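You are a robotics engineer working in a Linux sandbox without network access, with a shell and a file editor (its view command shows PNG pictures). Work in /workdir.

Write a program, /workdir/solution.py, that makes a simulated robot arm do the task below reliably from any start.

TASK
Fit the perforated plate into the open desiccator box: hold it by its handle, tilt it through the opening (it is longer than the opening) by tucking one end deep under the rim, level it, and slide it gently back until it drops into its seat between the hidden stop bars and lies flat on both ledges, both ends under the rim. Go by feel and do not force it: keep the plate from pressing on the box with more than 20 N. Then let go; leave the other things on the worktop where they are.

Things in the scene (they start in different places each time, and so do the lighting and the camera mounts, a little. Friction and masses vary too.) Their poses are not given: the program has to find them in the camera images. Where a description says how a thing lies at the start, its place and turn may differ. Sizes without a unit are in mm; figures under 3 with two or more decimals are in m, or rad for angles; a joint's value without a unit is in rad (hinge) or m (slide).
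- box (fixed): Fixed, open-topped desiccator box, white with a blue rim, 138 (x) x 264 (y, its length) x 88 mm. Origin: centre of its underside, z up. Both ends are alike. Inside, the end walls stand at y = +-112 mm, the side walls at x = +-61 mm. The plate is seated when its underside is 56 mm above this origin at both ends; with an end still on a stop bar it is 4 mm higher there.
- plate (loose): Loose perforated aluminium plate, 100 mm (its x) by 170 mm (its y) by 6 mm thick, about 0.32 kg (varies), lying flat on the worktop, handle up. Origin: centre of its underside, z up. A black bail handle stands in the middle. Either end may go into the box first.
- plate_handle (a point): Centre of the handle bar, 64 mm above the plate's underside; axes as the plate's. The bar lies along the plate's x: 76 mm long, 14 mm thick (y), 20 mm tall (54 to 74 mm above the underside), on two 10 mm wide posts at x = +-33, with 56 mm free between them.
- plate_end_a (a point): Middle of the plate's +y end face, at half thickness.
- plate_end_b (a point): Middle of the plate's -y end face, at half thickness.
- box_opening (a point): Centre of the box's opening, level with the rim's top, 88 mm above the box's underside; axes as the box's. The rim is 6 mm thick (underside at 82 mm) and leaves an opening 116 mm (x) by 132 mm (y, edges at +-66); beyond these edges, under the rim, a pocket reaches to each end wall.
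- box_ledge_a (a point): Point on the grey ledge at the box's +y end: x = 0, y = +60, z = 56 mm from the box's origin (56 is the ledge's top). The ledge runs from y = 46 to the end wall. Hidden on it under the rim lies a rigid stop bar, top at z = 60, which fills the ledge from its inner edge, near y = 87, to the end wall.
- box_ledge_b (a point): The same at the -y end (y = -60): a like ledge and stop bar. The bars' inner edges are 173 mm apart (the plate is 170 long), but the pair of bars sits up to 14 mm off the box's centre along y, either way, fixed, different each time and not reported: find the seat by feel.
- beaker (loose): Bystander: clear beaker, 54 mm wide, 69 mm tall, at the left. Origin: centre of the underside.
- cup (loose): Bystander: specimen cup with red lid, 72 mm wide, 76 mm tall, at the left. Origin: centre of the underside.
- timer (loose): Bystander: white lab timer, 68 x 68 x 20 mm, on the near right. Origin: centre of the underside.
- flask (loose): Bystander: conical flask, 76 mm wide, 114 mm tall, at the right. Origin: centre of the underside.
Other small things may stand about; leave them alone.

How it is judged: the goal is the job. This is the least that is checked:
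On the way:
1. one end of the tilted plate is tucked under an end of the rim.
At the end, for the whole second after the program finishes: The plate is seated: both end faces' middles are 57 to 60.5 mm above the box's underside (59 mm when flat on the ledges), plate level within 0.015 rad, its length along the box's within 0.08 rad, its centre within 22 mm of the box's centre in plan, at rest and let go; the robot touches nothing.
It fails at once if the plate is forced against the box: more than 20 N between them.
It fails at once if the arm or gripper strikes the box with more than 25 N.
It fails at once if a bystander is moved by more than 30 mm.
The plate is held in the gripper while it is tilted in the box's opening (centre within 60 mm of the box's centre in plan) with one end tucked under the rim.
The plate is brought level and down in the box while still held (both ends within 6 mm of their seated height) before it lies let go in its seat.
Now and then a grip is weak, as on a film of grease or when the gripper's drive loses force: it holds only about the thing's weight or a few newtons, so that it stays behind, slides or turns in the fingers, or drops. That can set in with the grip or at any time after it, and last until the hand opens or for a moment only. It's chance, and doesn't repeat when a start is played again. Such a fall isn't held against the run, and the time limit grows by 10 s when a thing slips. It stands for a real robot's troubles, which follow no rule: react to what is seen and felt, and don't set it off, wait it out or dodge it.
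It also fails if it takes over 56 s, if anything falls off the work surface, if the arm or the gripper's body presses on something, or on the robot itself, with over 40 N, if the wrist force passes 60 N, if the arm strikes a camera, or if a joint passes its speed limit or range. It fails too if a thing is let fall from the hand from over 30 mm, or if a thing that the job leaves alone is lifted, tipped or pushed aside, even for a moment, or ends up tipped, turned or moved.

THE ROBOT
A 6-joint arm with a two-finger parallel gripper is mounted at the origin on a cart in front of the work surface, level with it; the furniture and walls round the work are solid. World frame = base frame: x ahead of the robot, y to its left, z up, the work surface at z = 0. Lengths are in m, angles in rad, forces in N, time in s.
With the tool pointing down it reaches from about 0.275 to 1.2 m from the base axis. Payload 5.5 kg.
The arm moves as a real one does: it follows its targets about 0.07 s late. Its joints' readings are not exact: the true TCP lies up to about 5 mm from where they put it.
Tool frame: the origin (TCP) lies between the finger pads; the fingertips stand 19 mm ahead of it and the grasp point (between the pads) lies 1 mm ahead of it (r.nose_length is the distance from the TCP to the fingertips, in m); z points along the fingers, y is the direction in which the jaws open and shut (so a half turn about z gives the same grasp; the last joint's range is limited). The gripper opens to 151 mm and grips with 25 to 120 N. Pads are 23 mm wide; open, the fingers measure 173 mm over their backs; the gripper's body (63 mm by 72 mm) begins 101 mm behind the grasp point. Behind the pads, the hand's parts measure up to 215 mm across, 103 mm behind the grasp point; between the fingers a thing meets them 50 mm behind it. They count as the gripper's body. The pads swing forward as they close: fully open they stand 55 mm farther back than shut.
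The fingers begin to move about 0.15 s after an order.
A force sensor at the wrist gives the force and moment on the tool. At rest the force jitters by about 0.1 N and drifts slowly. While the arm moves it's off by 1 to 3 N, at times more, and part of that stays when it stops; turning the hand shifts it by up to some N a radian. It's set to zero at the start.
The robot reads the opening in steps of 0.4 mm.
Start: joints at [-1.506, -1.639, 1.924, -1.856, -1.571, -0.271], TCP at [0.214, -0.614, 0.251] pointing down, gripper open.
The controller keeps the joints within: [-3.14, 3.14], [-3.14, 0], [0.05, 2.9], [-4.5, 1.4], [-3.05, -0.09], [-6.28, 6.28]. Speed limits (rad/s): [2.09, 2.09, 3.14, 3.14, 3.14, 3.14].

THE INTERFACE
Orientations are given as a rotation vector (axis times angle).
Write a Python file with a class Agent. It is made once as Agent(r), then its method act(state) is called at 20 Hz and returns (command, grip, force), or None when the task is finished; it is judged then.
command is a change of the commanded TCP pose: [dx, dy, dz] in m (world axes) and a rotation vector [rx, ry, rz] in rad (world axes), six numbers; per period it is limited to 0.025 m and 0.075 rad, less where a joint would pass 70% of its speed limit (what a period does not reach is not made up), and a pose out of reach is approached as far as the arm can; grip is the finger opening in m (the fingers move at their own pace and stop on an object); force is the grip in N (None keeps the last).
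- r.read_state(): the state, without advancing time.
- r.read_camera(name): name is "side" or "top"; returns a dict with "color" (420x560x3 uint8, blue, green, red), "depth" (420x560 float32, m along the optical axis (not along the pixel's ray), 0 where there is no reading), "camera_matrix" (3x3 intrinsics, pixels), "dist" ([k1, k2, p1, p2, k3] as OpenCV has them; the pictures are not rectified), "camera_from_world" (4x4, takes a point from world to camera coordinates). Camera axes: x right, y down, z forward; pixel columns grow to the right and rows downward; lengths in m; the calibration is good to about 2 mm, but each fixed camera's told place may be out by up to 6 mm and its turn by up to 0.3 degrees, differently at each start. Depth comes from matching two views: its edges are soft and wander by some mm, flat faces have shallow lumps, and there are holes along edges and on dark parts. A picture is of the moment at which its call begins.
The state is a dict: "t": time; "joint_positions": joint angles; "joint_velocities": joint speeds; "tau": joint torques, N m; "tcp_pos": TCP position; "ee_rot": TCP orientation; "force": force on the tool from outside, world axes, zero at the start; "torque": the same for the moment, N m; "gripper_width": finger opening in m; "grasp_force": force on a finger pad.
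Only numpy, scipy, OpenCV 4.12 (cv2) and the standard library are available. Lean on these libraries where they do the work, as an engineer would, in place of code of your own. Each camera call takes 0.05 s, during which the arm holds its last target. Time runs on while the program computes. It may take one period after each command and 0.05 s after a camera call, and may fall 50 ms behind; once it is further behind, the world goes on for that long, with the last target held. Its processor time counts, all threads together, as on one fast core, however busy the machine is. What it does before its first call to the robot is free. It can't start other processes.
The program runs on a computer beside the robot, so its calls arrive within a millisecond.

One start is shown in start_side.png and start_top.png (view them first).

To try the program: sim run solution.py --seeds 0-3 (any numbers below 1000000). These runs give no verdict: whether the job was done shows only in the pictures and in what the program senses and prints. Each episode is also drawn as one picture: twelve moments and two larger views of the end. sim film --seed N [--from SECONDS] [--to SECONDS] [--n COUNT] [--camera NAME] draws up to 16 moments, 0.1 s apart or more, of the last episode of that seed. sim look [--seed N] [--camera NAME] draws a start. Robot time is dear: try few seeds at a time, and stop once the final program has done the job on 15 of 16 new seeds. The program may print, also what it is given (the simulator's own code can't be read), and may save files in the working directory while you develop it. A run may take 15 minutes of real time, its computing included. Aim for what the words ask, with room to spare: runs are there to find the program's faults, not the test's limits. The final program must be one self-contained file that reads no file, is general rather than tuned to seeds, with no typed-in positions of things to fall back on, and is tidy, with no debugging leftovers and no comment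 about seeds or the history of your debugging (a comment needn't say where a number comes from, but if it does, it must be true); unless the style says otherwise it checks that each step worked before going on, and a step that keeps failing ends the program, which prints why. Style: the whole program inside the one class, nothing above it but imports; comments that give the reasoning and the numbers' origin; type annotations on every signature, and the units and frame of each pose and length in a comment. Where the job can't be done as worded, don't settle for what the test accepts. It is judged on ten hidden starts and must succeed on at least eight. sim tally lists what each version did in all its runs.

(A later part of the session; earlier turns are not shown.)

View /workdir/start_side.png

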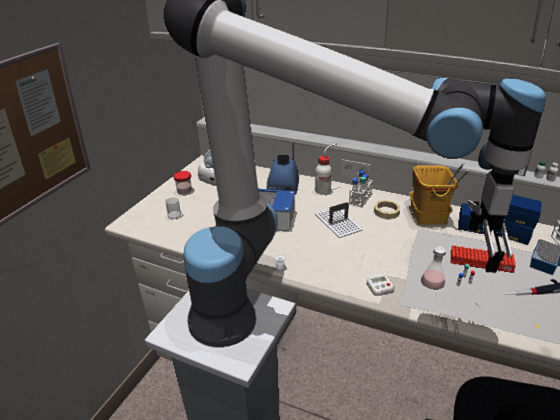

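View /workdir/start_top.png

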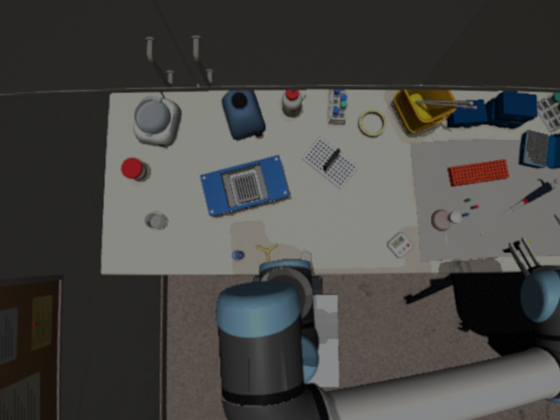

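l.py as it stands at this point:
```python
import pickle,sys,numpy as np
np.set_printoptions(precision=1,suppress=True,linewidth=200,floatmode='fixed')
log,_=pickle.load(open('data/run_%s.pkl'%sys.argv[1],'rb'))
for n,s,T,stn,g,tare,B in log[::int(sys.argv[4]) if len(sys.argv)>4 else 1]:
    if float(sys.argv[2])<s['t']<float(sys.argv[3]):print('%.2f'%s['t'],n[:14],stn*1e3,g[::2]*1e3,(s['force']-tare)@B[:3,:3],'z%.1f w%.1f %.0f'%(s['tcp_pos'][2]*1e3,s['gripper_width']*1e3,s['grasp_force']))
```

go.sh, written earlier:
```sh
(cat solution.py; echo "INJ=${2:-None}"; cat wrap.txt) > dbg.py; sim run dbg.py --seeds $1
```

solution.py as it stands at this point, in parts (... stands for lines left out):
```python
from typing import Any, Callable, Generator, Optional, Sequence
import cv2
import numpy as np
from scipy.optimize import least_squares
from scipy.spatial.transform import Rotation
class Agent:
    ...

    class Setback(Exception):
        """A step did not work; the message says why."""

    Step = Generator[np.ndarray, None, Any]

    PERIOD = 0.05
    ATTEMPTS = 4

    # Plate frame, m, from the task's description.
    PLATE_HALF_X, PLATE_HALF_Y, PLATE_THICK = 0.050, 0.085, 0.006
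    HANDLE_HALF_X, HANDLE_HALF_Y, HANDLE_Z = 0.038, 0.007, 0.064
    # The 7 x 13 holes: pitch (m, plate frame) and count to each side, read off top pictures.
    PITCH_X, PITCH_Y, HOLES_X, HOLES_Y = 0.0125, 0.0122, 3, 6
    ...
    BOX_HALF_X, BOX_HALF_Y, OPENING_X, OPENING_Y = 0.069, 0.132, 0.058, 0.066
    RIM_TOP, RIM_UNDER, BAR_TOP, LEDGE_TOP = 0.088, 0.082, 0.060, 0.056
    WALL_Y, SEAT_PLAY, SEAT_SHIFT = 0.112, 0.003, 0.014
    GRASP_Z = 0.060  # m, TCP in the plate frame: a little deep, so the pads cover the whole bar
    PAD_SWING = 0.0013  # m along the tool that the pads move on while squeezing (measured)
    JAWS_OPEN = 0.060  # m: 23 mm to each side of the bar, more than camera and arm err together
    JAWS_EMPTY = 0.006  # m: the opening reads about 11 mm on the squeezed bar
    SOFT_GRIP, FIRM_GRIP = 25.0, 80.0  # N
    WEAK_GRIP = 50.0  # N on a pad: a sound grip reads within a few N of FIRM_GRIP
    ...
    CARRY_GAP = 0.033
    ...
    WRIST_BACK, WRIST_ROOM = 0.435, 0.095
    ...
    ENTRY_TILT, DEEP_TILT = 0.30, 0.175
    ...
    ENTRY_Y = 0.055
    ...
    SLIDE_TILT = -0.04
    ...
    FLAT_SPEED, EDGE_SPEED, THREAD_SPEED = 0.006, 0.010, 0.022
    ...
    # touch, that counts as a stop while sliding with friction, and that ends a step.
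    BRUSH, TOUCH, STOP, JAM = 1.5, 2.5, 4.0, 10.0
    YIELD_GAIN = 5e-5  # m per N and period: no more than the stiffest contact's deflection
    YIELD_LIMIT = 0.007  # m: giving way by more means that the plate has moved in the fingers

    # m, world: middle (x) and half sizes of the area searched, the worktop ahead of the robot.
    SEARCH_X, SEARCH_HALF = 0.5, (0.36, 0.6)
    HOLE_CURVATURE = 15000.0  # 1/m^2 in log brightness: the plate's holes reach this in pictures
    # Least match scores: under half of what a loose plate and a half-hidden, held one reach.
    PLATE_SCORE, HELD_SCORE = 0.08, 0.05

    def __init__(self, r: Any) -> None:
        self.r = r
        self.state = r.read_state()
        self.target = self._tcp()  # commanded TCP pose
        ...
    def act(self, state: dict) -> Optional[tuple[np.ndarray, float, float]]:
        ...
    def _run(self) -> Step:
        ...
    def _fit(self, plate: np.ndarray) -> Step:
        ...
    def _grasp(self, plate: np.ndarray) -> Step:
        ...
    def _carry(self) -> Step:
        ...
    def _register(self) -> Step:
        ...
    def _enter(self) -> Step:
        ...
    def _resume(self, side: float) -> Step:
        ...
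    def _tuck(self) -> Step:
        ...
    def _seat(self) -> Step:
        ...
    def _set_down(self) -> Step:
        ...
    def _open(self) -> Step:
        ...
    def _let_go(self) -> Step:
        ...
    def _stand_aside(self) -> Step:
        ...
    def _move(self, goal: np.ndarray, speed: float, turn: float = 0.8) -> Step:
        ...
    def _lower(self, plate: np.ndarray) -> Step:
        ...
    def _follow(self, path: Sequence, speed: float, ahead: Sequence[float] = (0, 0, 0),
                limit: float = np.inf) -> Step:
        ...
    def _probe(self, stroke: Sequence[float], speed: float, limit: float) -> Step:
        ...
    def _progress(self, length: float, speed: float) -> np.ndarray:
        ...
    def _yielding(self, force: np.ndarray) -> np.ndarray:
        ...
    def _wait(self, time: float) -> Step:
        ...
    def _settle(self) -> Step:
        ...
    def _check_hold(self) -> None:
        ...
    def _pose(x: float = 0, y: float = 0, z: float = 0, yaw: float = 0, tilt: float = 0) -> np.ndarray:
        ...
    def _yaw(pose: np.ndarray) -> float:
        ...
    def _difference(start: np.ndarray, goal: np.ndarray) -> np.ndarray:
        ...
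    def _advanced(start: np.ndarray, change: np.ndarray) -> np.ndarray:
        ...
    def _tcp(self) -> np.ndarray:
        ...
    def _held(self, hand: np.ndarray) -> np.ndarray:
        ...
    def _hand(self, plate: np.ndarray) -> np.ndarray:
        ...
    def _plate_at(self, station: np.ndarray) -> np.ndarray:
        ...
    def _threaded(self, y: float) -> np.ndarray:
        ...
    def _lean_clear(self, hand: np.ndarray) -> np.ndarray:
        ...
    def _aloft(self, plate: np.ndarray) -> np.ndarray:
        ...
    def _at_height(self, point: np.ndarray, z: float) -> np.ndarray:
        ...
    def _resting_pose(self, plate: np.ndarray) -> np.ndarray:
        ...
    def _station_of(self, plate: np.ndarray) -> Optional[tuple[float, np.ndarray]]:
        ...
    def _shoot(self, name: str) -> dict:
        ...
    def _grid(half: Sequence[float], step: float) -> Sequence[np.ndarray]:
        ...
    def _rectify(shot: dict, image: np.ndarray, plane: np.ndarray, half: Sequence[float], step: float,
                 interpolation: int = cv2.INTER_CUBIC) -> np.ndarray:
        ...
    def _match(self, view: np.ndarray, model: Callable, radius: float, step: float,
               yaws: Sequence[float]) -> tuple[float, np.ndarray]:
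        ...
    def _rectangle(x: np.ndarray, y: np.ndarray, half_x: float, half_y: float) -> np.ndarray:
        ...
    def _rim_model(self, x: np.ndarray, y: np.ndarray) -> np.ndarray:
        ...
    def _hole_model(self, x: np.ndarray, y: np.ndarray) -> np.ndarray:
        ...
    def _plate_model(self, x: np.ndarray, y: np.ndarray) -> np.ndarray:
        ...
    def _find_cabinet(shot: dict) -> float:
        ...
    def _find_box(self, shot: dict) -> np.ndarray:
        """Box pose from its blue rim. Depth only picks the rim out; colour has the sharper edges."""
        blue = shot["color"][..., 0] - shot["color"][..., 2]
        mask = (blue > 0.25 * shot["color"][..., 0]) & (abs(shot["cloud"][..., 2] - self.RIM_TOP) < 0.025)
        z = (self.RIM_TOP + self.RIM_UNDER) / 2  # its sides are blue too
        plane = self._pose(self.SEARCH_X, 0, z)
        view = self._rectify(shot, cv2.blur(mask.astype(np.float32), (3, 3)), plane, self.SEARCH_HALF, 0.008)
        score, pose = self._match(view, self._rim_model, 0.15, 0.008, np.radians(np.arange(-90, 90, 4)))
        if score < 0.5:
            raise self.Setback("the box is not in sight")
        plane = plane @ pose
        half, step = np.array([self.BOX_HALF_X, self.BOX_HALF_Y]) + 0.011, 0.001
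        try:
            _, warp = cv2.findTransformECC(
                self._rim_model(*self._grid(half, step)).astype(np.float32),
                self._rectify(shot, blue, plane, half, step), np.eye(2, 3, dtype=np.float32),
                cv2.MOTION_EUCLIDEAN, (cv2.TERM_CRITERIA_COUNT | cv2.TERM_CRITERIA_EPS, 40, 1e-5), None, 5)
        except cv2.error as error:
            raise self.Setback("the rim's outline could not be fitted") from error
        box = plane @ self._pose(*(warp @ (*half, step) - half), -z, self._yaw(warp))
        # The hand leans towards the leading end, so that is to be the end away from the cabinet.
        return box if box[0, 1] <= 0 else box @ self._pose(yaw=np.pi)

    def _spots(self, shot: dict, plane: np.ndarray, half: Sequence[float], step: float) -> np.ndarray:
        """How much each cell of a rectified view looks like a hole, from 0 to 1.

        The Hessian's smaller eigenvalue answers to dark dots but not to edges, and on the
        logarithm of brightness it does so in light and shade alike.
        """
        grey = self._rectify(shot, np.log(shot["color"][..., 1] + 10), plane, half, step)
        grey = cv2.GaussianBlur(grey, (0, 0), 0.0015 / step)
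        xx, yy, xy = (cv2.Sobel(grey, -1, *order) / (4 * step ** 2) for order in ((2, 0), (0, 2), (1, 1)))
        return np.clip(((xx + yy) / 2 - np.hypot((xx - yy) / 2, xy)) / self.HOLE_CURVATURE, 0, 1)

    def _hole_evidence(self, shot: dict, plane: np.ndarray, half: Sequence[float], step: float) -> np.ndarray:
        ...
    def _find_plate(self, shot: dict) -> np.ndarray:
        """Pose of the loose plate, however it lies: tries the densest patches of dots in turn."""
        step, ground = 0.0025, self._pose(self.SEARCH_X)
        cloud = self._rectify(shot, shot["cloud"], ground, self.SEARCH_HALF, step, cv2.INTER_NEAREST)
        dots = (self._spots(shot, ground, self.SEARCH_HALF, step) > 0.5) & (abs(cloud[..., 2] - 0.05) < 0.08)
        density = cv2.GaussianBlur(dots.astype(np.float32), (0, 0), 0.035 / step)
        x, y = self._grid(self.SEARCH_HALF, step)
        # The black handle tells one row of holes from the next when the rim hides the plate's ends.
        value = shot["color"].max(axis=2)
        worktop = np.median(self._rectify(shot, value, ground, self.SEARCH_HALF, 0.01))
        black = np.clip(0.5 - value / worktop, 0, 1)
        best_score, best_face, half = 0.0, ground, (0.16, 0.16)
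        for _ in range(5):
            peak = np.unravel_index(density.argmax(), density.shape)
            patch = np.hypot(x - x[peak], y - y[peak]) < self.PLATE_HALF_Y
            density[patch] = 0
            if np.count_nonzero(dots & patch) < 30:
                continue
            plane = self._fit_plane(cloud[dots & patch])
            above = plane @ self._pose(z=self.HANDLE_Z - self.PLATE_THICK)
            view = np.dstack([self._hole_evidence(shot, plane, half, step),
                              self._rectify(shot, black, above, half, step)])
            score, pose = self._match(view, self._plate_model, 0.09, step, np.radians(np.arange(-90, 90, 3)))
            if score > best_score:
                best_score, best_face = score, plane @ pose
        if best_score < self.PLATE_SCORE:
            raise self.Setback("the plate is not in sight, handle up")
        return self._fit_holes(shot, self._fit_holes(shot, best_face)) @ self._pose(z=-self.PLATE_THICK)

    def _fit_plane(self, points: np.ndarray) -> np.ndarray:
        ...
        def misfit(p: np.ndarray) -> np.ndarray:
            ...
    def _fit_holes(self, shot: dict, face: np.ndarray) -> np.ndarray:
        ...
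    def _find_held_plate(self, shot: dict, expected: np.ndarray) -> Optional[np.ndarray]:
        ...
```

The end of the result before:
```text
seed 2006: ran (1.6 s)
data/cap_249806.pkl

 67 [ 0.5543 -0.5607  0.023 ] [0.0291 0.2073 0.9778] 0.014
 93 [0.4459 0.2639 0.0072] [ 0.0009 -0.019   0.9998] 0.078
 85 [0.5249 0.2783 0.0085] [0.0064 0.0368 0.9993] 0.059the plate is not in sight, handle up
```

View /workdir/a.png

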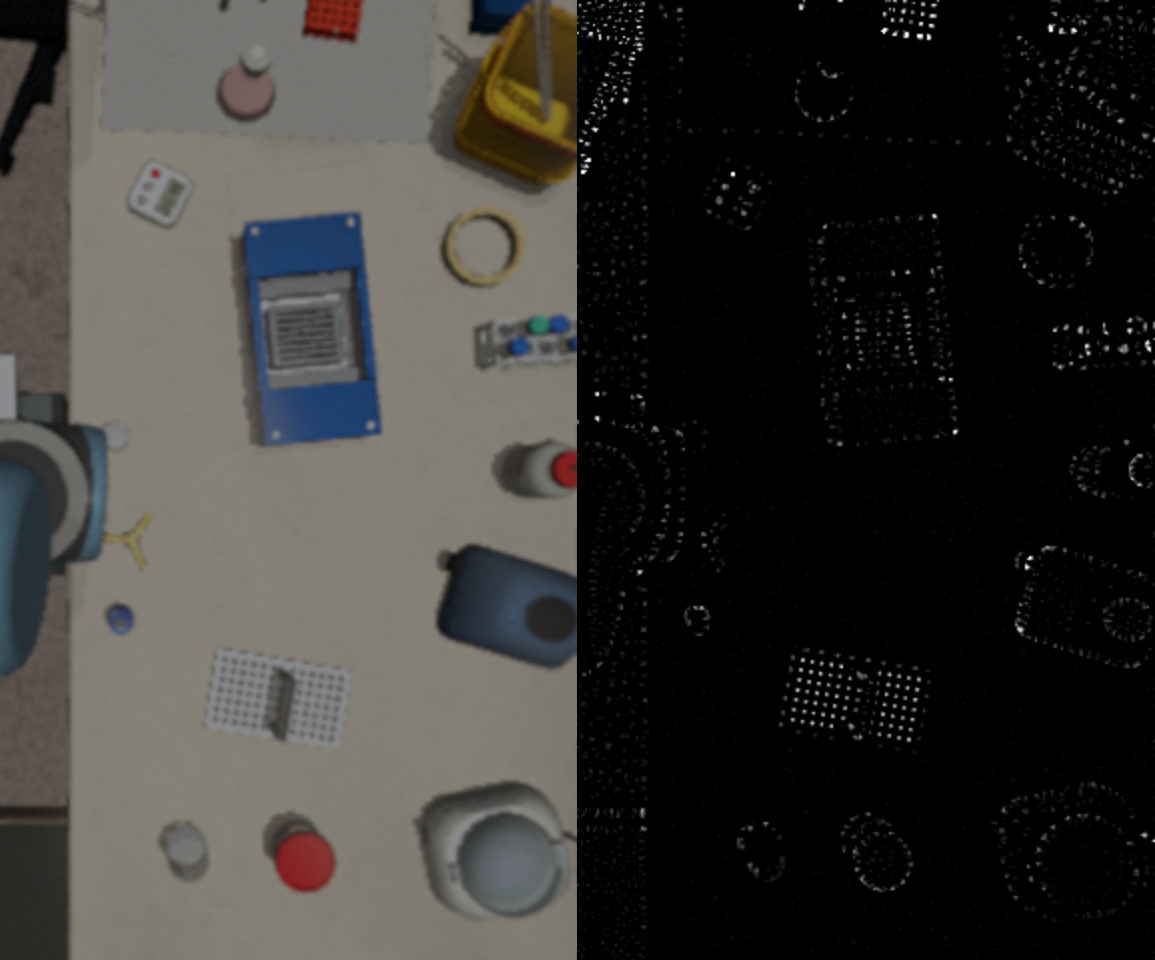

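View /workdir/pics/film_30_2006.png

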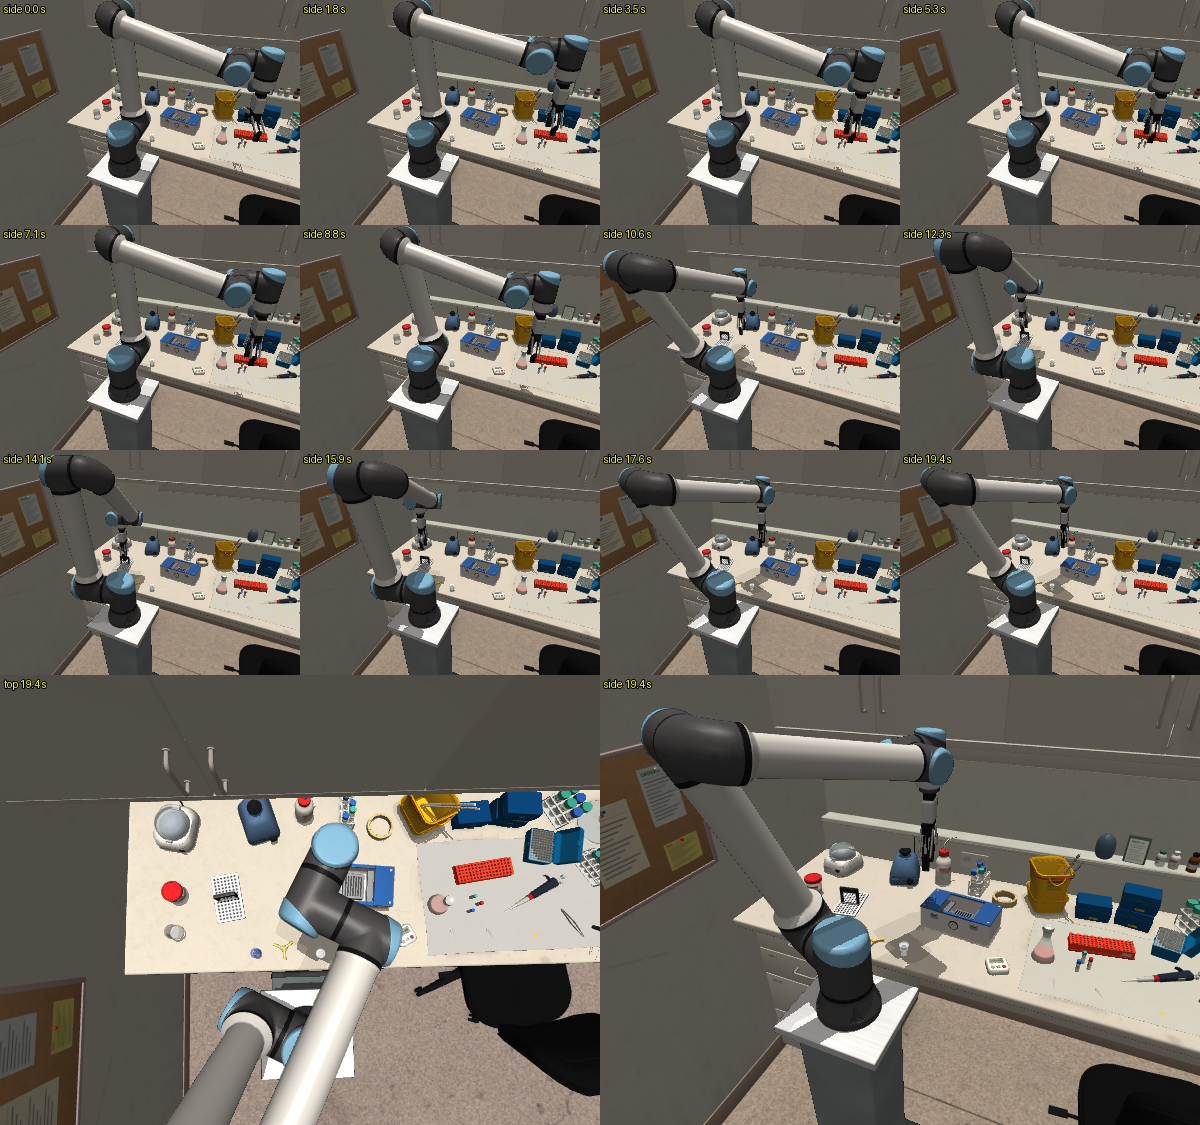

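```bash
cd /workdir; cp solution.py old.py; python3 - <<'E'
s=open('solution.py').read()
def rep(a,b):
    global s
    assert s.count(a)==1,(s.count(a),a);s=s.replace(a,b)
rep('''        return np.clip(((xx + yy) / 2 - np.hypot((xx - yy) / 2, xy)) / self.HOLE_CURVATURE, 0, 1)
''','''        detail = grey - cv2.GaussianBlur(grey, (0, 0), 0.004 / step)
        contrast = cv2.GaussianBlur(abs(detail), (0, 0), 0.006 / step)
        full = np.clip(contrast / self.HOLE_SIZE ** 2, *self.HOLE_CURVATURE)
        return np.clip(((xx + yy) / 2 - np.hypot((xx - yy) / 2, xy)) / full, 0, 1)
''')
rep("it does so in light and shade alike.\n","it does so in light and shade alike. Glare washes contrast out,\n        so less is asked of a hole where the picture around it is faint too.\n")
rep("    HOLE_CURVATURE = 15000.0  # 1/m^2 in log brightness: the plate's holes reach this in pictures\n",
"    # 1/m^2 in log brightness: from just above the pictures' noise to what clear holes reach.\n    HOLE_CURVATURE = (3000.0, 15000.0)\n    HOLE_SIZE = 0.002  # m: a hole's curvature exceeds the local contrast over the square of this\n")
rep('''        value = shot["color"].max(axis=2)
        worktop = np.median(self._rectify(shot, value, ground, self.SEARCH_HALF, 0.01))
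        black = np.clip(0.5 - value / worktop, 0, 1)
''','''        # It is a strip, under 11 pixels wide, that is darker than what lies to both sides of it.
        value = cv2.GaussianBlur(shot["color"].max(axis=2), (0, 0), 1.2) + 1
        black = 0.5 * (1 - value / cv2.morphologyEx(value, cv2.MORPH_CLOSE, np.ones((11, 11), np.uint8)))
''')
rep("blue > 0.25 *","blue > 0.15 *")
rep("ATTEMPTS = 4","ATTEMPTS = 5")
open('solution.py','w').write(s)
E
cat > t3.py <<'E'
import solution,old,glob,pickle,numpy as np,cv2
np.set_printoptions(precision=1,suppress=True,linewidth=220)
d0=pickle.load(open(glob.glob('data/cap*')[0],'rb'))
class R:
    def read_state(s): return d0['st']
    def read_camera(s,n): return s.c
class A(solution.Agent):
    def _match(s,*a):
        o=super()._match(*a);s.sc.append(o[0]);return o
r=R();a=A(r);o=old.Agent(r);rng=np.random.default_rng(0)
S=[(f[5:],pickle.load(open(f,'rb'))['top'][0],None,True) for f in glob.glob('data/cap*')]
for f in glob.glob('data/run*'):
    for i,(n,c,T) in enumerate(pickle.load(open(f,'rb'))[1]):
        if n=='top':S.append((f[5:],c,T if T[2,2]>-.98 else None,i==1))
def glare(c,p,k):
    q=c['camera_matrix']@(c['camera_from_world']@np.r_[p,1])[:3];u,v=q[:2]/q[2]+rng.normal(0,12,2)
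    y,x=np.indices((420,560));g=k*np.exp(-((x-u)**2+(y-v)**2)/2/45**2)[...,None]
    return dict(c,color=np.clip(c['color']*(1-g)+g*170+rng.normal(0,.6,(420,560,3)),0,255).round().astype('u1'))
for f,c,T,first in S:
    r.c=c;a.sc=[];out=[]
    if T is None:
        try:ref=o._find_plate(o._shoot('top'))
        except Exception:ref=o._pose(.487,.27)
    else: e=o._held(T);ref=o._pose(*o._find_held_plate(o._shoot('top'),e))
    for k in(0,.5,.7):
        r.c=glare(c,ref[:3,3],k) if k else c;a.sc=[]
        try:
            P=a._find_plate(a._shoot('top')) if T is None else a._pose(*a._find_held_plate(a._shoot('top'),e))
            out.append('%.2f %s t%.3f'%(max(a.sc),(P-ref)[:3,3]*1e3,np.linalg.norm((P-ref)[:3,2])))
        except Exception as x:out.append('FAIL %.2f %s'%(max(a.sc+[0]),str(x)[:12]))
    if first:
        r.c=c;B=o._find_box(o._shoot('top'));r.c=glare(c,B[:3,3]+(0,.05,.08),.55)
        try:B2=a._find_box(a._shoot('top'));out.append('box %s %.3f'%((B2-B)[:2,3]*1e3,np.sin(a._yaw(B2)-a._yaw(B))))
        except Exception as x:out.append('BOXFAIL')
    print(f[:-4],'held' if T is not None else 'z%.0f'%(ref[2,3]*1e3),' | '.join(out))
E
python3 t3.py; python3 - <<'E'
import pickle,numpy as np
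log,_=pickle.load(open('/workdir/data/run_106876.pkl','rb'))
print([round(float(l[2][0,3]-l[1]['tcp_pos'][0])*1e3,1) for l in log if l[0].startswith('_enter')])
E
```

```text
cap_308718 z3 0.28 [-0.1 -0.   0.3] t0.002 | 0.22 [-0.4 -0.2  2.1] t0.005 | 0.20 [-0.2 -0.1  1.3] t0.002 | box [0. 0.] -0.001
cap_249806 z0 0.21 [-0.7  2.1  0.8] t0.009 | 0.18 [-0.7  2.1  0.8] t0.006 | 0.16 [-0.8  2.1  1.2] t0.012 | box [-0.   0.1] 0.000
cap_332692 z5 0.25 [-0.1 -0.   0.3] t0.001 | 0.20 [-0.1 -0.   0.5] t0.002 | 0.17 [-0.2 -0.1  0.7] t0.001 | box [-0. -0.] 0.000
cap_249594 z4 0.25 [-0.1  0.1  0.8] t0.002 | 0.20 [-0.1  0.1  0.8] t0.001 | 0.19 [-0.3  0.1  1.3] t0.005 | box [-0.  -0.1] 0.000
cap_227982 z1 0.21 [-0.   0.1  0.4] t0.001 | 0.15 [-0.3  0.4  2.1] t0.005 | 0.14 [-0.5  0.6  2.7] t0.005 | box [-0.  0.] 0.000
run_172401 z-1 0.26 [ 0.  -0.   0.1] t0.004 | 0.22 [-0.1 -0.1  0.8] t0.002 | 0.19 [-0.3 -0.3  2.4] t0.004 | box [0.  0.1] -0.000
run_172401 z-1 0.28 [-0.  -0.   0.4] t0.003 | 0.21 [-0.2 -0.2  1.4] t0.002 | 0.19 [-0.2 -0.2  1.5] t0.005
run_172401 held 0.20 [0. 0. 0.] t0.000 | 0.18 [0. 0. 0.] t0.000 | 0.18 [ 1.  -0.3  0. ] t0.000
run_172401 z74 0.26 [-0.1  0.1  0.5] t0.003 | 0.17 [-0.3  0.3  1.3] t0.003 | 0.16 [-0.4  0.3  1.7] t0.003
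run_190432 z-1 0.25 [-0.1 -0.   0.6] t0.001 | 0.22 [-0.1 -0.   0.3] t0.003 | 0.19 [-0.1 -0.1  1.2] t0.014 | box [-0.1  0. ] 0.000
run_190432 z-0 0.25 [-0.1 -0.   0.4] t0.002 | 0.21 [-0.2 -0.1  1. ] t0.007 | 0.21 [-0.2 -0.1  1. ] t0.006
run_190432 z0 FAIL 0.00 the plate is | FAIL 0.00 the plate is | FAIL 0.00 the plate is
run_308718 z2 0.26 [-0.  -0.   0.3] t0.002 | 0.22 [-0.4 -0.2  2.1] t0.007 | 0.20 [-0.3 -0.1  1.7] t0.005 | box [0.  0.1] -0.000
run_308718 z4 0.27 [-0.   0.   0.2] t0.001 | 0.21 [-0.2 -0.1  1.1] t0.003 | 0.21 [-0.2 -0.1  1.4] t0.003
run_308718 held 0.20 [0. 0. 0.] t0.000 | 0.19 [0. 0. 0.] t0.000 | 0.19 [0. 0. 0.] t0.000
run_332692 z5 0.25 [-0.2 -0.1  1. ] t0.002 | 0.19 [-0.4 -0.2  1.8] t0.005 | 0.16 [-0.4 -0.2  1.7] t0.002 | box [-0. -0.] -0.000
run_332692 z5 0.25 [-0.1 -0.1  0.6] t0.000 | 0.18 [-0.7 -0.5  3.4] t0.009 | 0.18 [-0.5 -0.4  2.4] t0.003
run_332692 held 0.23 [0. 0. 0.] t0.000 | 0.21 [0. 0. 0.] t0.000 | 0.21 [0. 0. 0.] t0.000
run_136458 z-1 0.26 [-0.2 -0.2  0.9] t0.001 | 0.19 [-0.3 -0.3  1.4] t0.000 | 0.16 [-0.2 -0.2  1. ] t0.003 | box [ 0.1 -0. ] -0.001
run_136458 z-1 0.24 [-0.1 -0.1  0.6] t0.000 | 0.20 [-0.3 -0.2  1.2] t0.001 | 0.17 [-0.3 -0.3  1.3] t0.005
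run_136458 held 0.22 [0. 0. 0.] t0.000 | 0.21 [0. 0. 0.] t0.000 | 0.21 [0. 0. 0.] t0.000
run_106876 z-2 0.24 [-0.2 -0.1  0.9] t0.005 | 0.21 [-0.2 -0.2  1.2] t0.009 | 0.19 [-0.3 -0.3  2. ] t0.005 | box [-0.1  0.1] 0.000
run_106876 z-2 0.25 [-0.1 -0.1  0.8] t0.002 | 0.22 [-0.1 -0.1  0.4] t0.003 | 0.19 [-0.4 -0.4  2. ] t0.005
run_106876 held 0.18 [0. 0. 0.] t0.000 | 0.18 [0. 0. 0.] t0.000 | 0.18 [0. 0. 0.] t0.000
run_106876 z72 0.20 [-0.   0.   0.2] t0.002 | 0.17 [-0.1  0.   0.5] t0.003 | 0.16 [-0.2  0.1  1. ] t0.004
run_227982 z-1 0.21 [-0.1  0.2  0.9] t0.002 | 0.15 [-0.3  0.4  2.1] t0.008 | 0.13 [-0.7  0.7  3.7] t0.008 | box [-0.  0.] 0.000
run_227982 z-0 0.20 [-0.2  0.2  0.9] t0.002 | 0.16 [-0.3  0.4  1.9] t0.005 | 0.14 [-0.7  0.7  3.6] t0.008
run_227982 held 0.12 [0. 0. 0.] t0.000 | 0.12 [0. 0. 0.] t0.000 | 0.12 [0. 0. 0.] t0.000
run_364818 z-3 0.23 [-0.1  0.1  0.4] t0.002 | 0.21 [-0.2  0.2  1.1] t0.002 | 0.17 [-0.1  0.2  0.7] t0.004 | box [-0.1  0. ] -0.000
run_364818 z-3 0.23 [-0.   0.   0.1] t0.003 | 0.20 [-0.1  0.1  0.4] t0.005 | 0.17 [-0.1  0.1  0.6] t0.007
run_364818 held 0.12 [0. 0. 0.] t0.000 | 0.11 [0. 0. 0.] t0.000 | 0.11 [0. 0. 0.] t0.000
run_96498 z4 0.19 [ 0. -0.  0.] t0.002 | 0.16 [ 0.1 -0.1 -0.4] t0.003 | 0.13 [-0.3  0.3  1.5] t0.006 | box [-0. -0.] -0.000
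run_96498 z4 0.20 [-0.   0.1  0.4] t0.005 | 0.13 [-0.2  0.3  1.1] t0.004 | 0.12 [ 0.1 -0.  -0.3] t0.007
run_96498 held 0.12 [0. 0. 0.] t0.000 | 0.12 [0. 0. 0.] t0.000 | 0.12 [0. 0. 0.] t0.000
run_96498 z93 0.27 [ 0.1  0.  -0.3] t0.003 | 0.20 [-0.1 -0.   0.4] t0.001 | 0.16 [-0.1 -0.1  0.6] t0.004
run_96498 held 0.13 [0. 0. 0.] t0.000 | 0.12 [0. 0. 0.] t0.000 | 0.12 [0. 0. 0.] t0.000
run_283614 z-3 0.28 [-0.   0.   0.1] t0.003 | 0.21 [-0.1  0.   0.6] t0.005 | 0.22 [-0.1  0.1  0.7] t0.008 | box [-0. -0.] 0.000
run_283614 z-2 0.27 [-0.   0.   0.1] t0.003 | 0.23 [ 0. -0. -0.] t0.006 | 0.19 [-0.1  0.1  0.9] t0.006
run_283614 z0 FAIL 0.02 the plate is | FAIL 0.02 the plate is | FAIL 0.02 the plate is
run_27958 z0 0.22 [-0.2  0.1  1.2] t0.003 | 0.20 [-0.2  0.1  1.2] t0.004 | 0.17 [-0.7  0.3  3.9] t0.012 | box [ 0.1 -0. ] 0.000
run_27958 z0 0.25 [-0.1  0.1  0.7] t0.002 | 0.20 [ 0.   0.  -0.1] t0.006 | 0.17 [-0.2  0.   1.2] t0.002
run_27958 held 0.11 [0. 0. 0.] t0.000 | 0.11 [0. 0. 0.] t0.000 | 0.11 [0. 0. 0.] t0.000
run_27958 z59 0.19 [-0.2 -0.2  0.7] t0.001 | 0.14 [-0.1 -0.   0.4] t0.007 | 0.12 [-0.1 -0.1  0.6] t0.003
run_69490 z6 0.24 [-0.1  0.2  0.9] t0.003 | 0.18 [-0.2  0.2  1.2] t0.002 | 0.17 [-0.   0.   0.2] t0.002 | box [-0.  0.] -0.000
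run_69490 z5 0.22 [-0.2  0.2  1.3] t0.003 | 0.18 [-0.4  0.5  2.5] t0.006 | 0.16 [-0.5  0.7  3.7] t0.008
run_69490 z10 0.22 [-0.   0.   0.3] t0.001 | 0.17 [-0.2  0.4  1.8] t0.003 | 0.16 [ 0.2 -0.2 -0.7] t0.009
run_69490 held 0.16 [0. 0. 0.] t0.000 | 0.14 [0. 0. 0.] t0.000 | 0.14 [0. 0. 0.] t0.000
run_109326 z2 0.26 [-0.1  0.   0.5] t0.002 | 0.21 [-0.2  0.1  1.2] t0.001 | 0.17 [-0.3  0.2  1.8] t0.009 | box [0. 0.] -0.000
run_109326 z2 0.25 [-0.   0.   0.4] t0.002 | 0.19 [-0.1  0.1  1.2] t0.006 | 0.18 [-0.3  0.2  2. ] t0.003
run_109326 z3 0.23 [-0.1  0.1  0.7] t0.002 | 0.18 [-0.3  0.2  1.9] t0.005 | 0.16 [-0.3  0.2  2. ] t0.012
run_109326 held 0.13 [0. 0. 0.] t0.000 | 0.13 [0. 0. 0.] t0.000 | 0.12 [0. 0. 0.] t0.000
run_204687 z-3 0.24 [-0.1 -0.   0.6] t0.001 | 0.20 [-0.2 -0.   1.3] t0.002 | 0.17 [-0.2  0.   1. ] t0.004 | box [0. 0.] -0.000
run_204687 z-3 0.25 [-0.1 -0.   0.6] t0.001 | 0.18 [-0.2 -0.   1.1] t0.006 | 0.18 [-0.3 -0.1  1.4] t0.002
run_204687 z-4 0.27 [-0.   0.   0.3] t0.002 | 0.21 [-0.1  0.   0.5] t0.002 | 0.19 [-0.1 -0.   0.7] t0.006
run_204687 held 0.20 [0. 0. 0.] t0.000 | 0.18 [0. 0. 0.] t0.000 | 0.18 [0. 0. 0.] t0.000
[0.1, 0.1, 0.3, 0.5, 0.7, 1.0, 1.4, 1.8, 2.0, 2.2, 2.2, 2.2, 2.1, 1.9, 1.6, 1.3, 0.8, 0.4, 0.3, 0.2, 0.2, 0.2, 0.2, 0.2, 0.2, 0.1, -0.0, -0.1, -0.2, -0.2, -0.2, -0.2, -0.1, -0.2, -0.1, -0.2, -0.2, -0.2, -0.2, -0.2, -0.2, -0.2, -0.2, -0.2, -0.2, -0.2, -0.2, -0.2, -0.2, -0.2, -0.2, -0.2, -0.2, -0.2, -0.2, -0.1, -0.0, 0.1]
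```

```bash
cd /workdir; sim run solution.py --seeds 2006 | grep -v drawn; sim run solution.py --seeds 3000-3007 | grep -v -e drawn -e printed:
```

```text
seed 2006: ran (48.35 s, 1.1 s of it while the program computed)
  peaks (forces smoothed over 0.04 s; joint_speed as a share of its limit): {'wrist_N': 7.46, 'joint_speed': 0.56}
  printed:
    Attempt 1 failed at 14.3 s: the plate has slid or turned in the fingers.
    The plate is seated: both stop bars were felt.
1 run
seed 3000: ran (30.92 s, 0.42 s of it while the program computed)
  peaks (forces smoothed over 0.04 s; joint_speed as a share of its limit): {'wrist_N': 6.55, 'joint_speed': 0.33}
    The plate is seated: both stop bars were felt.
seed 3001: ran (32.64 s, 0.54 s of it while the program computed)
  peaks (forces smoothed over 0.04 s; joint_speed as a share of its limit): {'wrist_N': 7.08, 'joint_speed': 0.41}
    The plate is seated: both stop bars were felt.
seed 3002: ran (32.92 s, 0.53 s of it while the program computed)
  peaks (forces smoothed over 0.04 s; joint_speed as a share of its limit): {'wrist_N': 7.36, 'joint_speed': 0.52}
    The plate is seated: both stop bars were felt.
seed 3003: ran (31.21 s, 0.51 s of it while the program computed)
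  peaks (forces smoothed over 0.04 s; joint_speed as a share of its limit): {'wrist_N': 10.42, 'joint_speed': 0.43}
    The plate is seated: both stop bars were felt.
seed 3004: ran (33.76 s, 0.41 s of it while the program computed)
  peaks (forces smoothed over 0.04 s; joint_speed as a share of its limit): {'wrist_N': 9.19, 'joint_speed': 0.57}
    The grip is weak at 6.6 s: gripping again.
    The plate is seated: both stop bars were felt.
seed 3005: ran (31.52 s, 0.52 s of it while the program computed)
  peaks (forces smoothed over 0.04 s; joint_speed as a share of its limit): {'wrist_N': 5.72, 'joint_speed': 0.32}
    The plate is seated: both stop bars were felt.
seed 3006: ran (33.12 s, 0.52 s of it while the program computed)
  peaks (forces smoothed over 0.04 s; joint_speed as a share of its limit): {'wrist_N': 7.37, 'joint_speed': 0.28}
    The plate is seated: both stop bars were felt.
seed 3007: ran (32.03 s, 0.43 s of it while the program computed)
  peaks (forces smoothed over 0.04 s; joint_speed as a share of its limit): {'wrist_N': 6.78, 'joint_speed': 0.33}
    The plate is seated: both stop bars were felt.
8 run
```

```bash
cd /workdir; sim film --seed 2006 --from 6 --to 15 --n 9 --camera side; sh go.sh 2006; python3 l.py 249806 4.8 16 4
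```

```text
picture: /workdir/pics/part_0_2006.png
seed 2006: ran (34.0 s, 0.5 s of it while the program computed)
  peaks (forces smoothed over 0.04 s; joint_speed as a share of its limit): {'wrist_N': 5.56, 'joint_speed': 0.56}
  printed:
    plate [0.4861 0.272  0.0017] [ 0.005 -0.007] -1.4
    box [ 0.515 -0.177] 3.04 held [3.3 1.5 0. ] 0.205
    pk0.0 | _grasp@0.0 pk6.3 | _carry@6.7 pk6.1 | _register@10.2 [[85.  88.1] give [0. 0.]] pk3.4 | _enter@15.3 pk1.4 | _tuck@18.2
    The plate is seated: both stop bars were felt.
    [[112.8  64.5] give [0. 0.]] pk3.3 | _seat@23.8 [[109.8  61.4] give [0. 0.]] [[74.5 61.4] give [0.  0.3]] [[77.  54.6] give [0.  1.5]] pk7.5 | _let_go@31.5 pk4.8 | end@32.7
    id 249806
seed 2006 drawn, picture: /workdir/pics/film_41_2006.png
1 run
4.85 _grasp/_move [0.0 0.0 0.0] [0.0 0.0] [-0.1  0.1  1.0] z106.7 w60.1 0
5.05 _grasp/_move [0.0 0.0 0.0] [0.0 0.0] [-0.1  0.1 -0.8] z79.4 w60.1 0
5.25 _grasp/_settle [0.0 0.0 0.0] [0.0 0.0] [-0.2  0.3 -1.2] z61.4 w60.1 0
5.45 _grasp/_settle [0.0 0.0 0.0] [0.0 0.0] [-0.1 -0.1  0.1] z59.9 w60.1 0
5.65 _grasp [0.0 0.0 0.0] [0.0 0.0] [ 0.0 -0.2 -0.1] z60.0 w60.1 0
5.85 _grasp [0.0 0.0 0.0] [0.0 0.0] [ 0.2 -0.1 -0.4] z60.0 w45.6 0
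6.05 _grasp [0.0 0.0 0.0] [0.0 0.0] [3.2 1.0 5.4] z60.0 w13.6 6
6.25 _grasp [0.0 0.0 0.0] [0.0 0.0] [-0.7 -0.1  0.4] z60.3 w12.5 41
6.45 _grasp [0.0 0.0 0.0] [0.0 0.0] [-0.6 -0.4  2.2] z60.5 w11.3 72
6.65 _grasp [0.0 0.0 0.0] [0.0 0.0] [-1.1 -0.7  1.4] z60.6 w10.9 80
6.85 _carry/_move [0.0 0.0 0.0] [0.0 0.0] [ 0.0  0.4 -6.1] z63.4 w10.9 80
7.05 _carry/_move [0.0 0.0 0.0] [0.0 0.0] [-0.6  0.3 -4.7] z87.2 w10.9 80
7.25 _carry/_move [0.0 0.0 0.0] [0.0 0.0] [-0.1  0.8 -3.9] z123.9 w10.9 80
7.45 _carry/_move [0.0 0.0 0.0] [0.0 0.0] [ 0.3 -0.1 -2.7] z159.6 w10.9 80
7.65 _carry/_move [0.0 0.0 0.0] [0.0 0.0] [-0.1 -0.2 -1.7] z180.6 w10.9 80
7.85 _carry/_move [0.0 0.0 0.0] [0.0 0.0] [ 0.2 -1.4 -3.2] z182.3 w10.9 80
8.05 _carry/_move [0.0 0.0 0.0] [0.0 0.0] [ 0.5 -1.7 -4.2] z183.5 w10.9 80
8.25 _carry/_move [0.0 0.0 0.0] [0.0 0.0] [ 0.8 -1.4 -3.9] z185.7 w10.9 80
8.45 _carry/_move [0.0 0.0 0.0] [0.0 0.0] [ 0.5 -0.5 -3.9] z188.5 w10.9 80
8.65 _carry/_move [0.0 0.0 0.0] [0.0 0.0] [ 0.6 -0.4 -2.6] z191.6 w10.9 80
8.85 _carry/_move [0.0 0.0 0.0] [0.0 0.0] [-0.5  1.1 -4.5] z194.9 w10.9 80
9.05 _carry/_move [0.0 0.0 0.0] [0.0 0.0] [ 0.0  0.1 -3.0] z198.2 w10.9 80
9.25 _carry/_move [0.0 0.0 0.0] [0.0 0.0] [-0.5  0.2 -2.4] z201.2 w10.9 80
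9.45 _carry/_move [0.0 0.0 0.0] [0.0 0.0] [ 0.7 -0.3 -4.0] z203.5 w10.9 80
9.65 _carry/_move [0.0 0.0 0.0] [0.0 0.0] [ 0.9  1.0 -3.8] z205.1 w10.9 80
9.85 _carry/_settle [0.0 0.0 0.0] [0.0 0.0] [ 0.6  0.8 -3.2] z205.7 w10.9 80
10.05 _carry/_settle [0.0 0.0 0.0] [0.0 0.0] [ 0.6 -0.0 -3.5] z205.8 w10.9 80
10.30 _register/_mov [0.0 0.0 0.0] [0.0 0.0] [-0.2  0.9  0.2] z205.5 w10.9 80
10.50 _register/_mov [0.0 0.0 0.0] [0.0 0.0] [ 0.2  0.7 -0.1] z200.5 w10.9 80
10.70 _register/_mov [0.0 0.0 0.0] [0.0 0.0] [-0.2 -0.0 -0.0] z192.1 w10.9 80
10.90 _register/_mov [0.0 0.0 0.0] [0.0 0.0] [ 0.1 -0.9 -0.2] z184.5 w10.9 80
11.10 _register/_set [0.0 0.0 0.0] [0.0 0.0] [ 0.2 -0.1 -0.3] z181.9 w10.9 80
11.30 _register/_set [0.0 0.0 0.0] [0.0 0.0] [ 0.2  0.1 -0.5] z182.0 w10.9 80
11.50 _register/_low [85.0 91.0  0.0] [0.0 0.0] [0.3 0.1 0.1] z181.6 w10.9 80
11.70 _register/_low [85.0 91.0  0.0] [0.0 0.0] [ 0.2 -0.2  0.3] z179.8 w10.9 80
11.90 _register/_low [85.0 91.0  0.0] [0.0 0.0] [ 0.1 -0.1  0.3] z177.9 w10.9 80
12.10 _register/_low [85.0 91.0  0.0] [0.0 0.0] [-0.0 -0.2  0.5] z175.9 w10.9 80
12.30 _register/_low [85.0 91.0  0.0] [0.0 0.0] [-0.1 -0.4  0.3] z173.9 w10.9 80
12.50 _register/_low [85.0 91.0  0.0] [0.0 0.0] [-0.1 -0.3  0.3] z172.0 w10.9 80
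12.70 _register/_low [85.0 91.0  0.0] [0.0 0.0] [ 0.2 -0.3  0.4] z170.0 w10.9 80
12.90 _register/_low [85.0 91.0  0.0] [0.0 0.0] [ 0.0 -0.4  0.3] z168.0 w10.9 80
13.10 _register/_low [85.0 91.0  0.0] [0.0 0.0] [ 0.1 -0.2  0.3] z166.1 w10.9 80
13.30 _register/_low [85.0 91.0  0.0] [0.0 0.0] [-0.1 -0.4  0.4] z164.1 w10.9 80
13.50 _register/_low [85.0 91.0  0.0] [0.0 0.0] [-0.1 -0.3  0.3] z162.1 w10.9 80
13.70 _register/_low [85.0 91.0  0.0] [0.0 0.0] [0.0 0.2 0.4] z160.2 w10.9 80
13.90 _register/_low [85.0 91.0  0.0] [0.0 0.0] [-0.2 -0.4  0.3] z158.2 w10.9 80
14.10 _register/_low [85.0 91.0  0.0] [0.0 0.0] [-0.2  0.0  0.3] z156.2 w10.9 80
14.30 _register/_low [85.0 91.0  0.0] [0.0 0.0] [ 0.0 -0.2  0.4] z154.3 w10.9 80
14.50 _register/_low [85.0 91.0  0.0] [0.0 0.0] [-0.2 -0.2  0.5] z152.4 w10.9 80
14.70 _register/_pro [85.0 90.3  0.0] [0.0 0.0] [ 0.0 -0.2  0.6] z151.8 w10.9 80
14.90 _register/_pro [85.0 89.1  0.0] [0.0 0.0] [-0.0 -0.4  0.1] z150.7 w10.9 80
15.10 _register/_pro [85.0 87.9  0.0] [0.0 0.0] [ 0.2 -0.6  2.1] z149.6 w10.9 80
15.30 _register/_pro [85.0 88.1  0.0] [0.0 0.0] [-0.3 -0.0  2.4] z149.3 w10.9 80
15.50 _enter/_move [55.0 91.0 40.0] [0.0 0.0] [-0.3 -0.4  0.4] z151.5 w10.9 80
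15.70 _enter/_move [55.0 91.0 40.0] [0.0 0.0] [-0.0  0.7  0.5] z153.3 w10.9 80
15.90 _enter/_move [55.0 91.0 40.0] [0.0 0.0] [-0.0 -0.1  0.4] z154.2 w10.9 80
```

View /workdir/pics/part_0_2006.png

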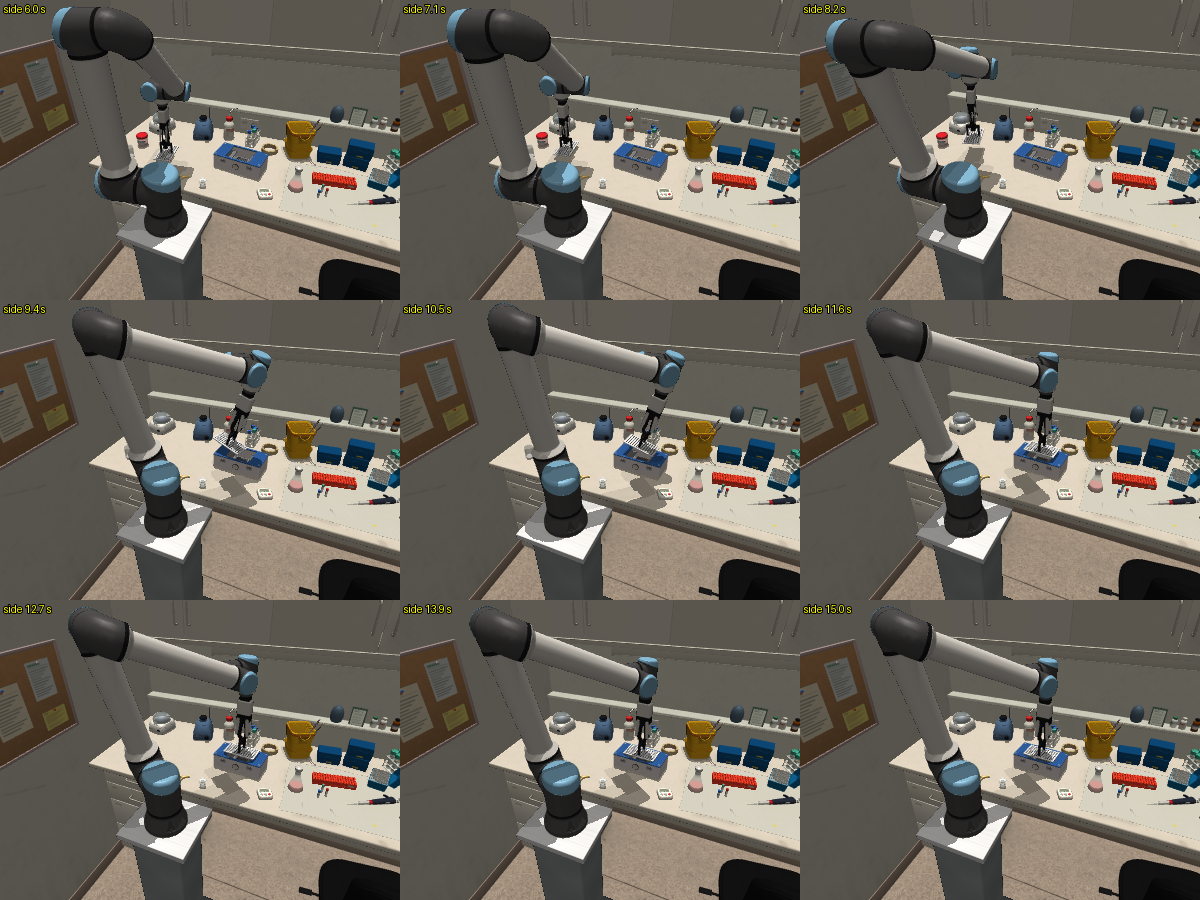

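```bash
cd /workdir; sim run solution.py --seeds 3008-3015 | grep -v -e drawn -e printed:; sim tally | tail -6; python3 - <<'E'
import cv2,glob,numpy as np
im=[cv2.imread(glob.glob('pics/film_*_%d.png'%s)[0])[675+130:675+290,600+170:600+440] for s in range(3000,3016)]
cv2.imwrite('a.png',cv2.resize(np.vstack([np.hstack(im[i:i+4]) for i in range(0,16,4)]),None,fx=1.7,fy=1.7,interpolation=cv2.INTER_CUBIC))
E
grep -n -i -e seed -e pickle -e ' open(' -e lambda solution.py
```

View /workdir/a.png

```text
seed 3008: ran (33.27 s, 0.53 s of it while the program computed)
  peaks (forces smoothed over 0.04 s; joint_speed as a share of its limit): {'wrist_N': 11.03, 'joint_speed': 0.43}
    The plate is seated: both stop bars were felt.
seed 3009: ran (35.38 s, 0.53 s of it while the program computed)
  peaks (forces smoothed over 0.04 s; joint_speed as a share of its limit): {'wrist_N': 8.62, 'joint_speed': 0.5}
    The plate is seated: both stop bars were felt.
seed 3010: ran (32.69 s, 0.54 s of it while the program computed)
  peaks (forces smoothed over 0.04 s; joint_speed as a share of its limit): {'wrist_N': 7.71, 'joint_speed': 0.33}
    The plate is seated: both stop bars were felt.
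seed 3011: ran (32.59 s, 0.54 s of it while the program computed)
  peaks (forces smoothed over 0.04 s; joint_speed as a share of its limit): {'wrist_N': 8.55, 'joint_speed': 0.41}
    The plate is seated: both stop bars were felt.
seed 3012: ran (32.44 s, 0.54 s of it while the program computed)
  peaks (forces smoothed over 0.04 s; joint_speed as a share of its limit): {'wrist_N': 5.62, 'joint_speed': 0.26}
    The plate is seated: both stop bars were felt.
seed 3013: ran (35.11 s, 0.46 s of it while the program computed)
  peaks (forces smoothed over 0.04 s; joint_speed as a share of its limit): {'wrist_N': 6.84, 'joint_speed': 0.31}
    The grip is weak at 4.8 s: gripping again.
    The grip is weak at 6.9 s: gripping again.
    The plate is seated: both stop bars were felt.
seed 3014: ran (32.37 s, 0.57 s of it while the program computed)
  peaks (forces smoothed over 0.04 s; joint_speed as a share of its limit): {'wrist_N': 6.73, 'joint_speed': 0.31}
    The plate is seated: both stop bars were felt.
seed 3015: ran (32.07 s, 0.52 s of it while the program computed)
  peaks (forces smoothed over 0.04 s; joint_speed as a share of its limit): {'wrist_N': 6.69, 'joint_speed': 0.45}
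    The plate is seated: both stop bars were felt.
8 run
version 8, dbg.py: 1 runs, on seeds 116; peak wrist force 7 N, highest fall 0 mm, largest shift of a thing to be left alone 0 mm
version 9, dbg.py: 1 runs, on seeds 26; peak wrist force 8 N, highest fall 20 mm, largest shift of a thing to be left alone 0 mm
version 10, dbg.py: 1 runs, on seeds 19; peak wrist force 7 N, highest fall 31 mm, largest shift of a thing to be left alone 0 mm
version 11, solution.py: 8 runs, on seeds 2000-2007; peak wrist force 10 N, highest fall 0 mm, largest shift of a thing to be left alone 0 mm
version 12, solution.py as it stands: 17 runs, on seeds 2006,3000-3015; peak wrist force 11 N, highest fall 0 mm, largest shift of a thing to be left alone 0 mm
version 13, dbg.py: 1 runs, on seeds 2006; peak wrist force 6 N, highest fall 0 mm, largest shift of a thing to be left alone 0 mm
```

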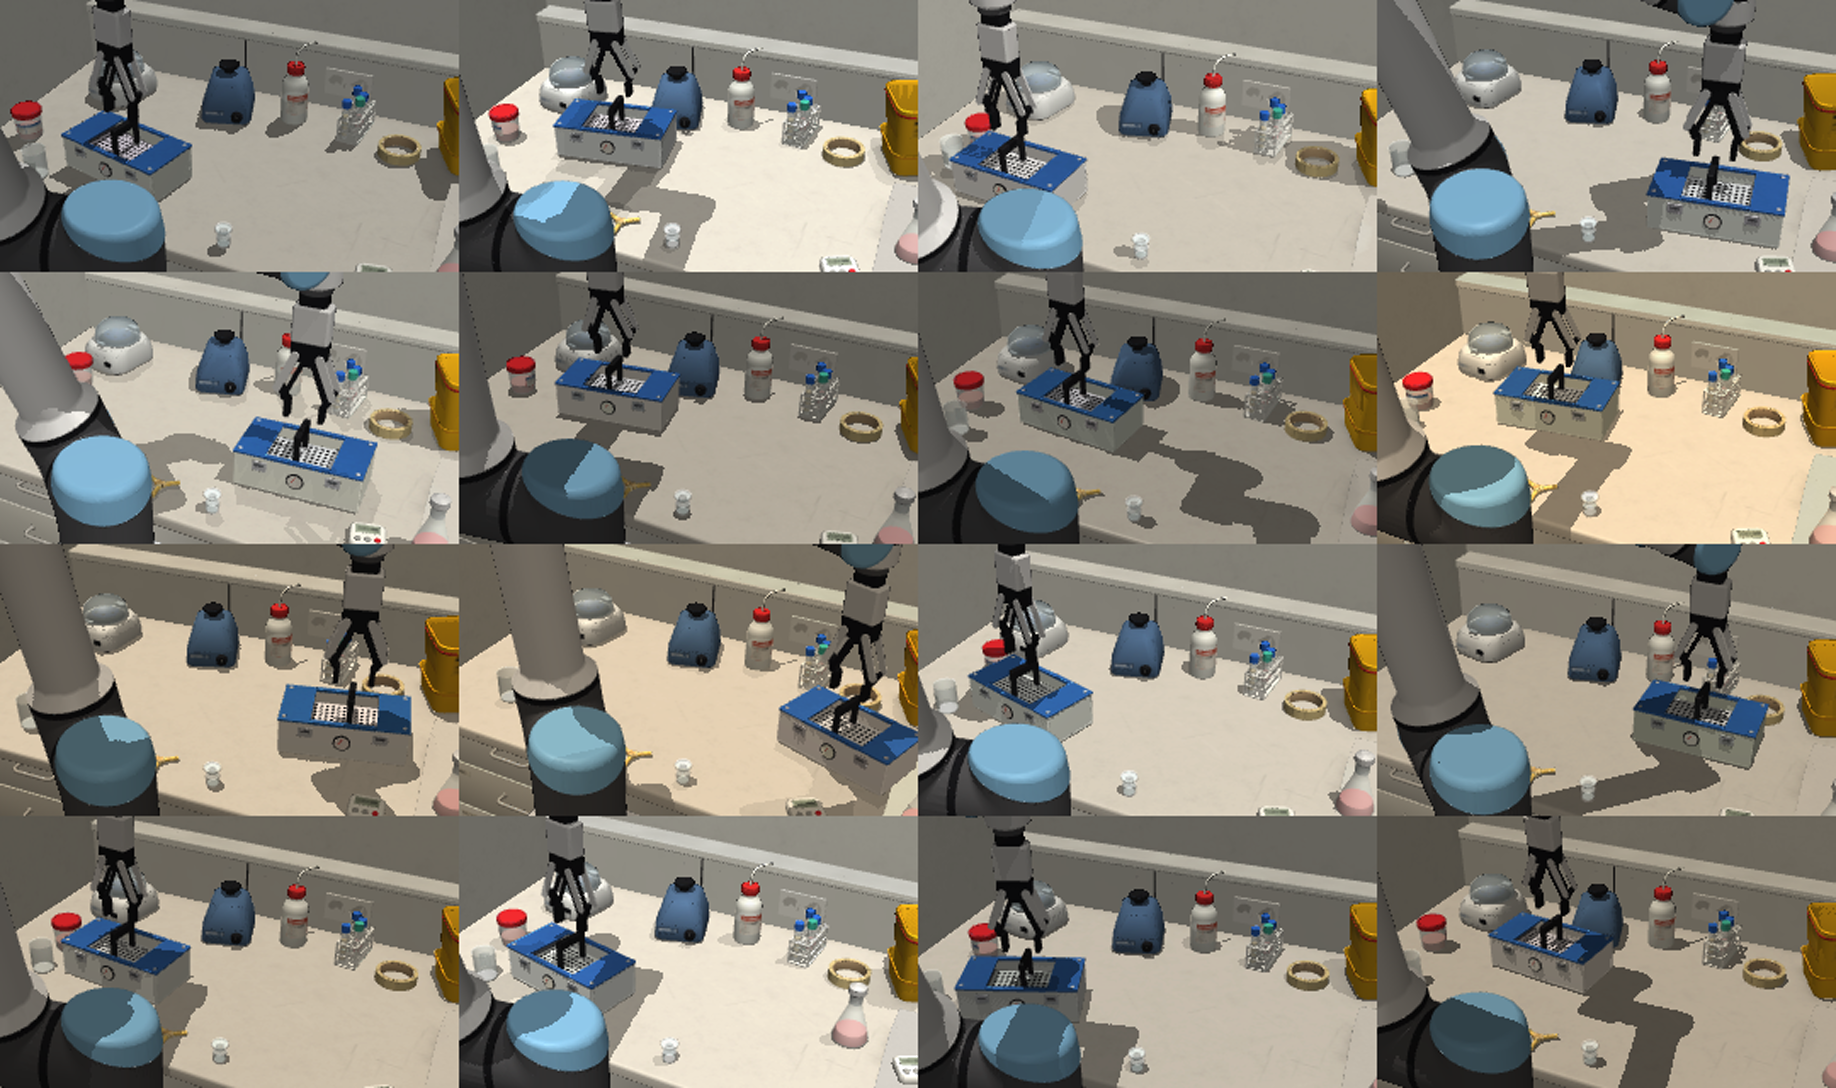

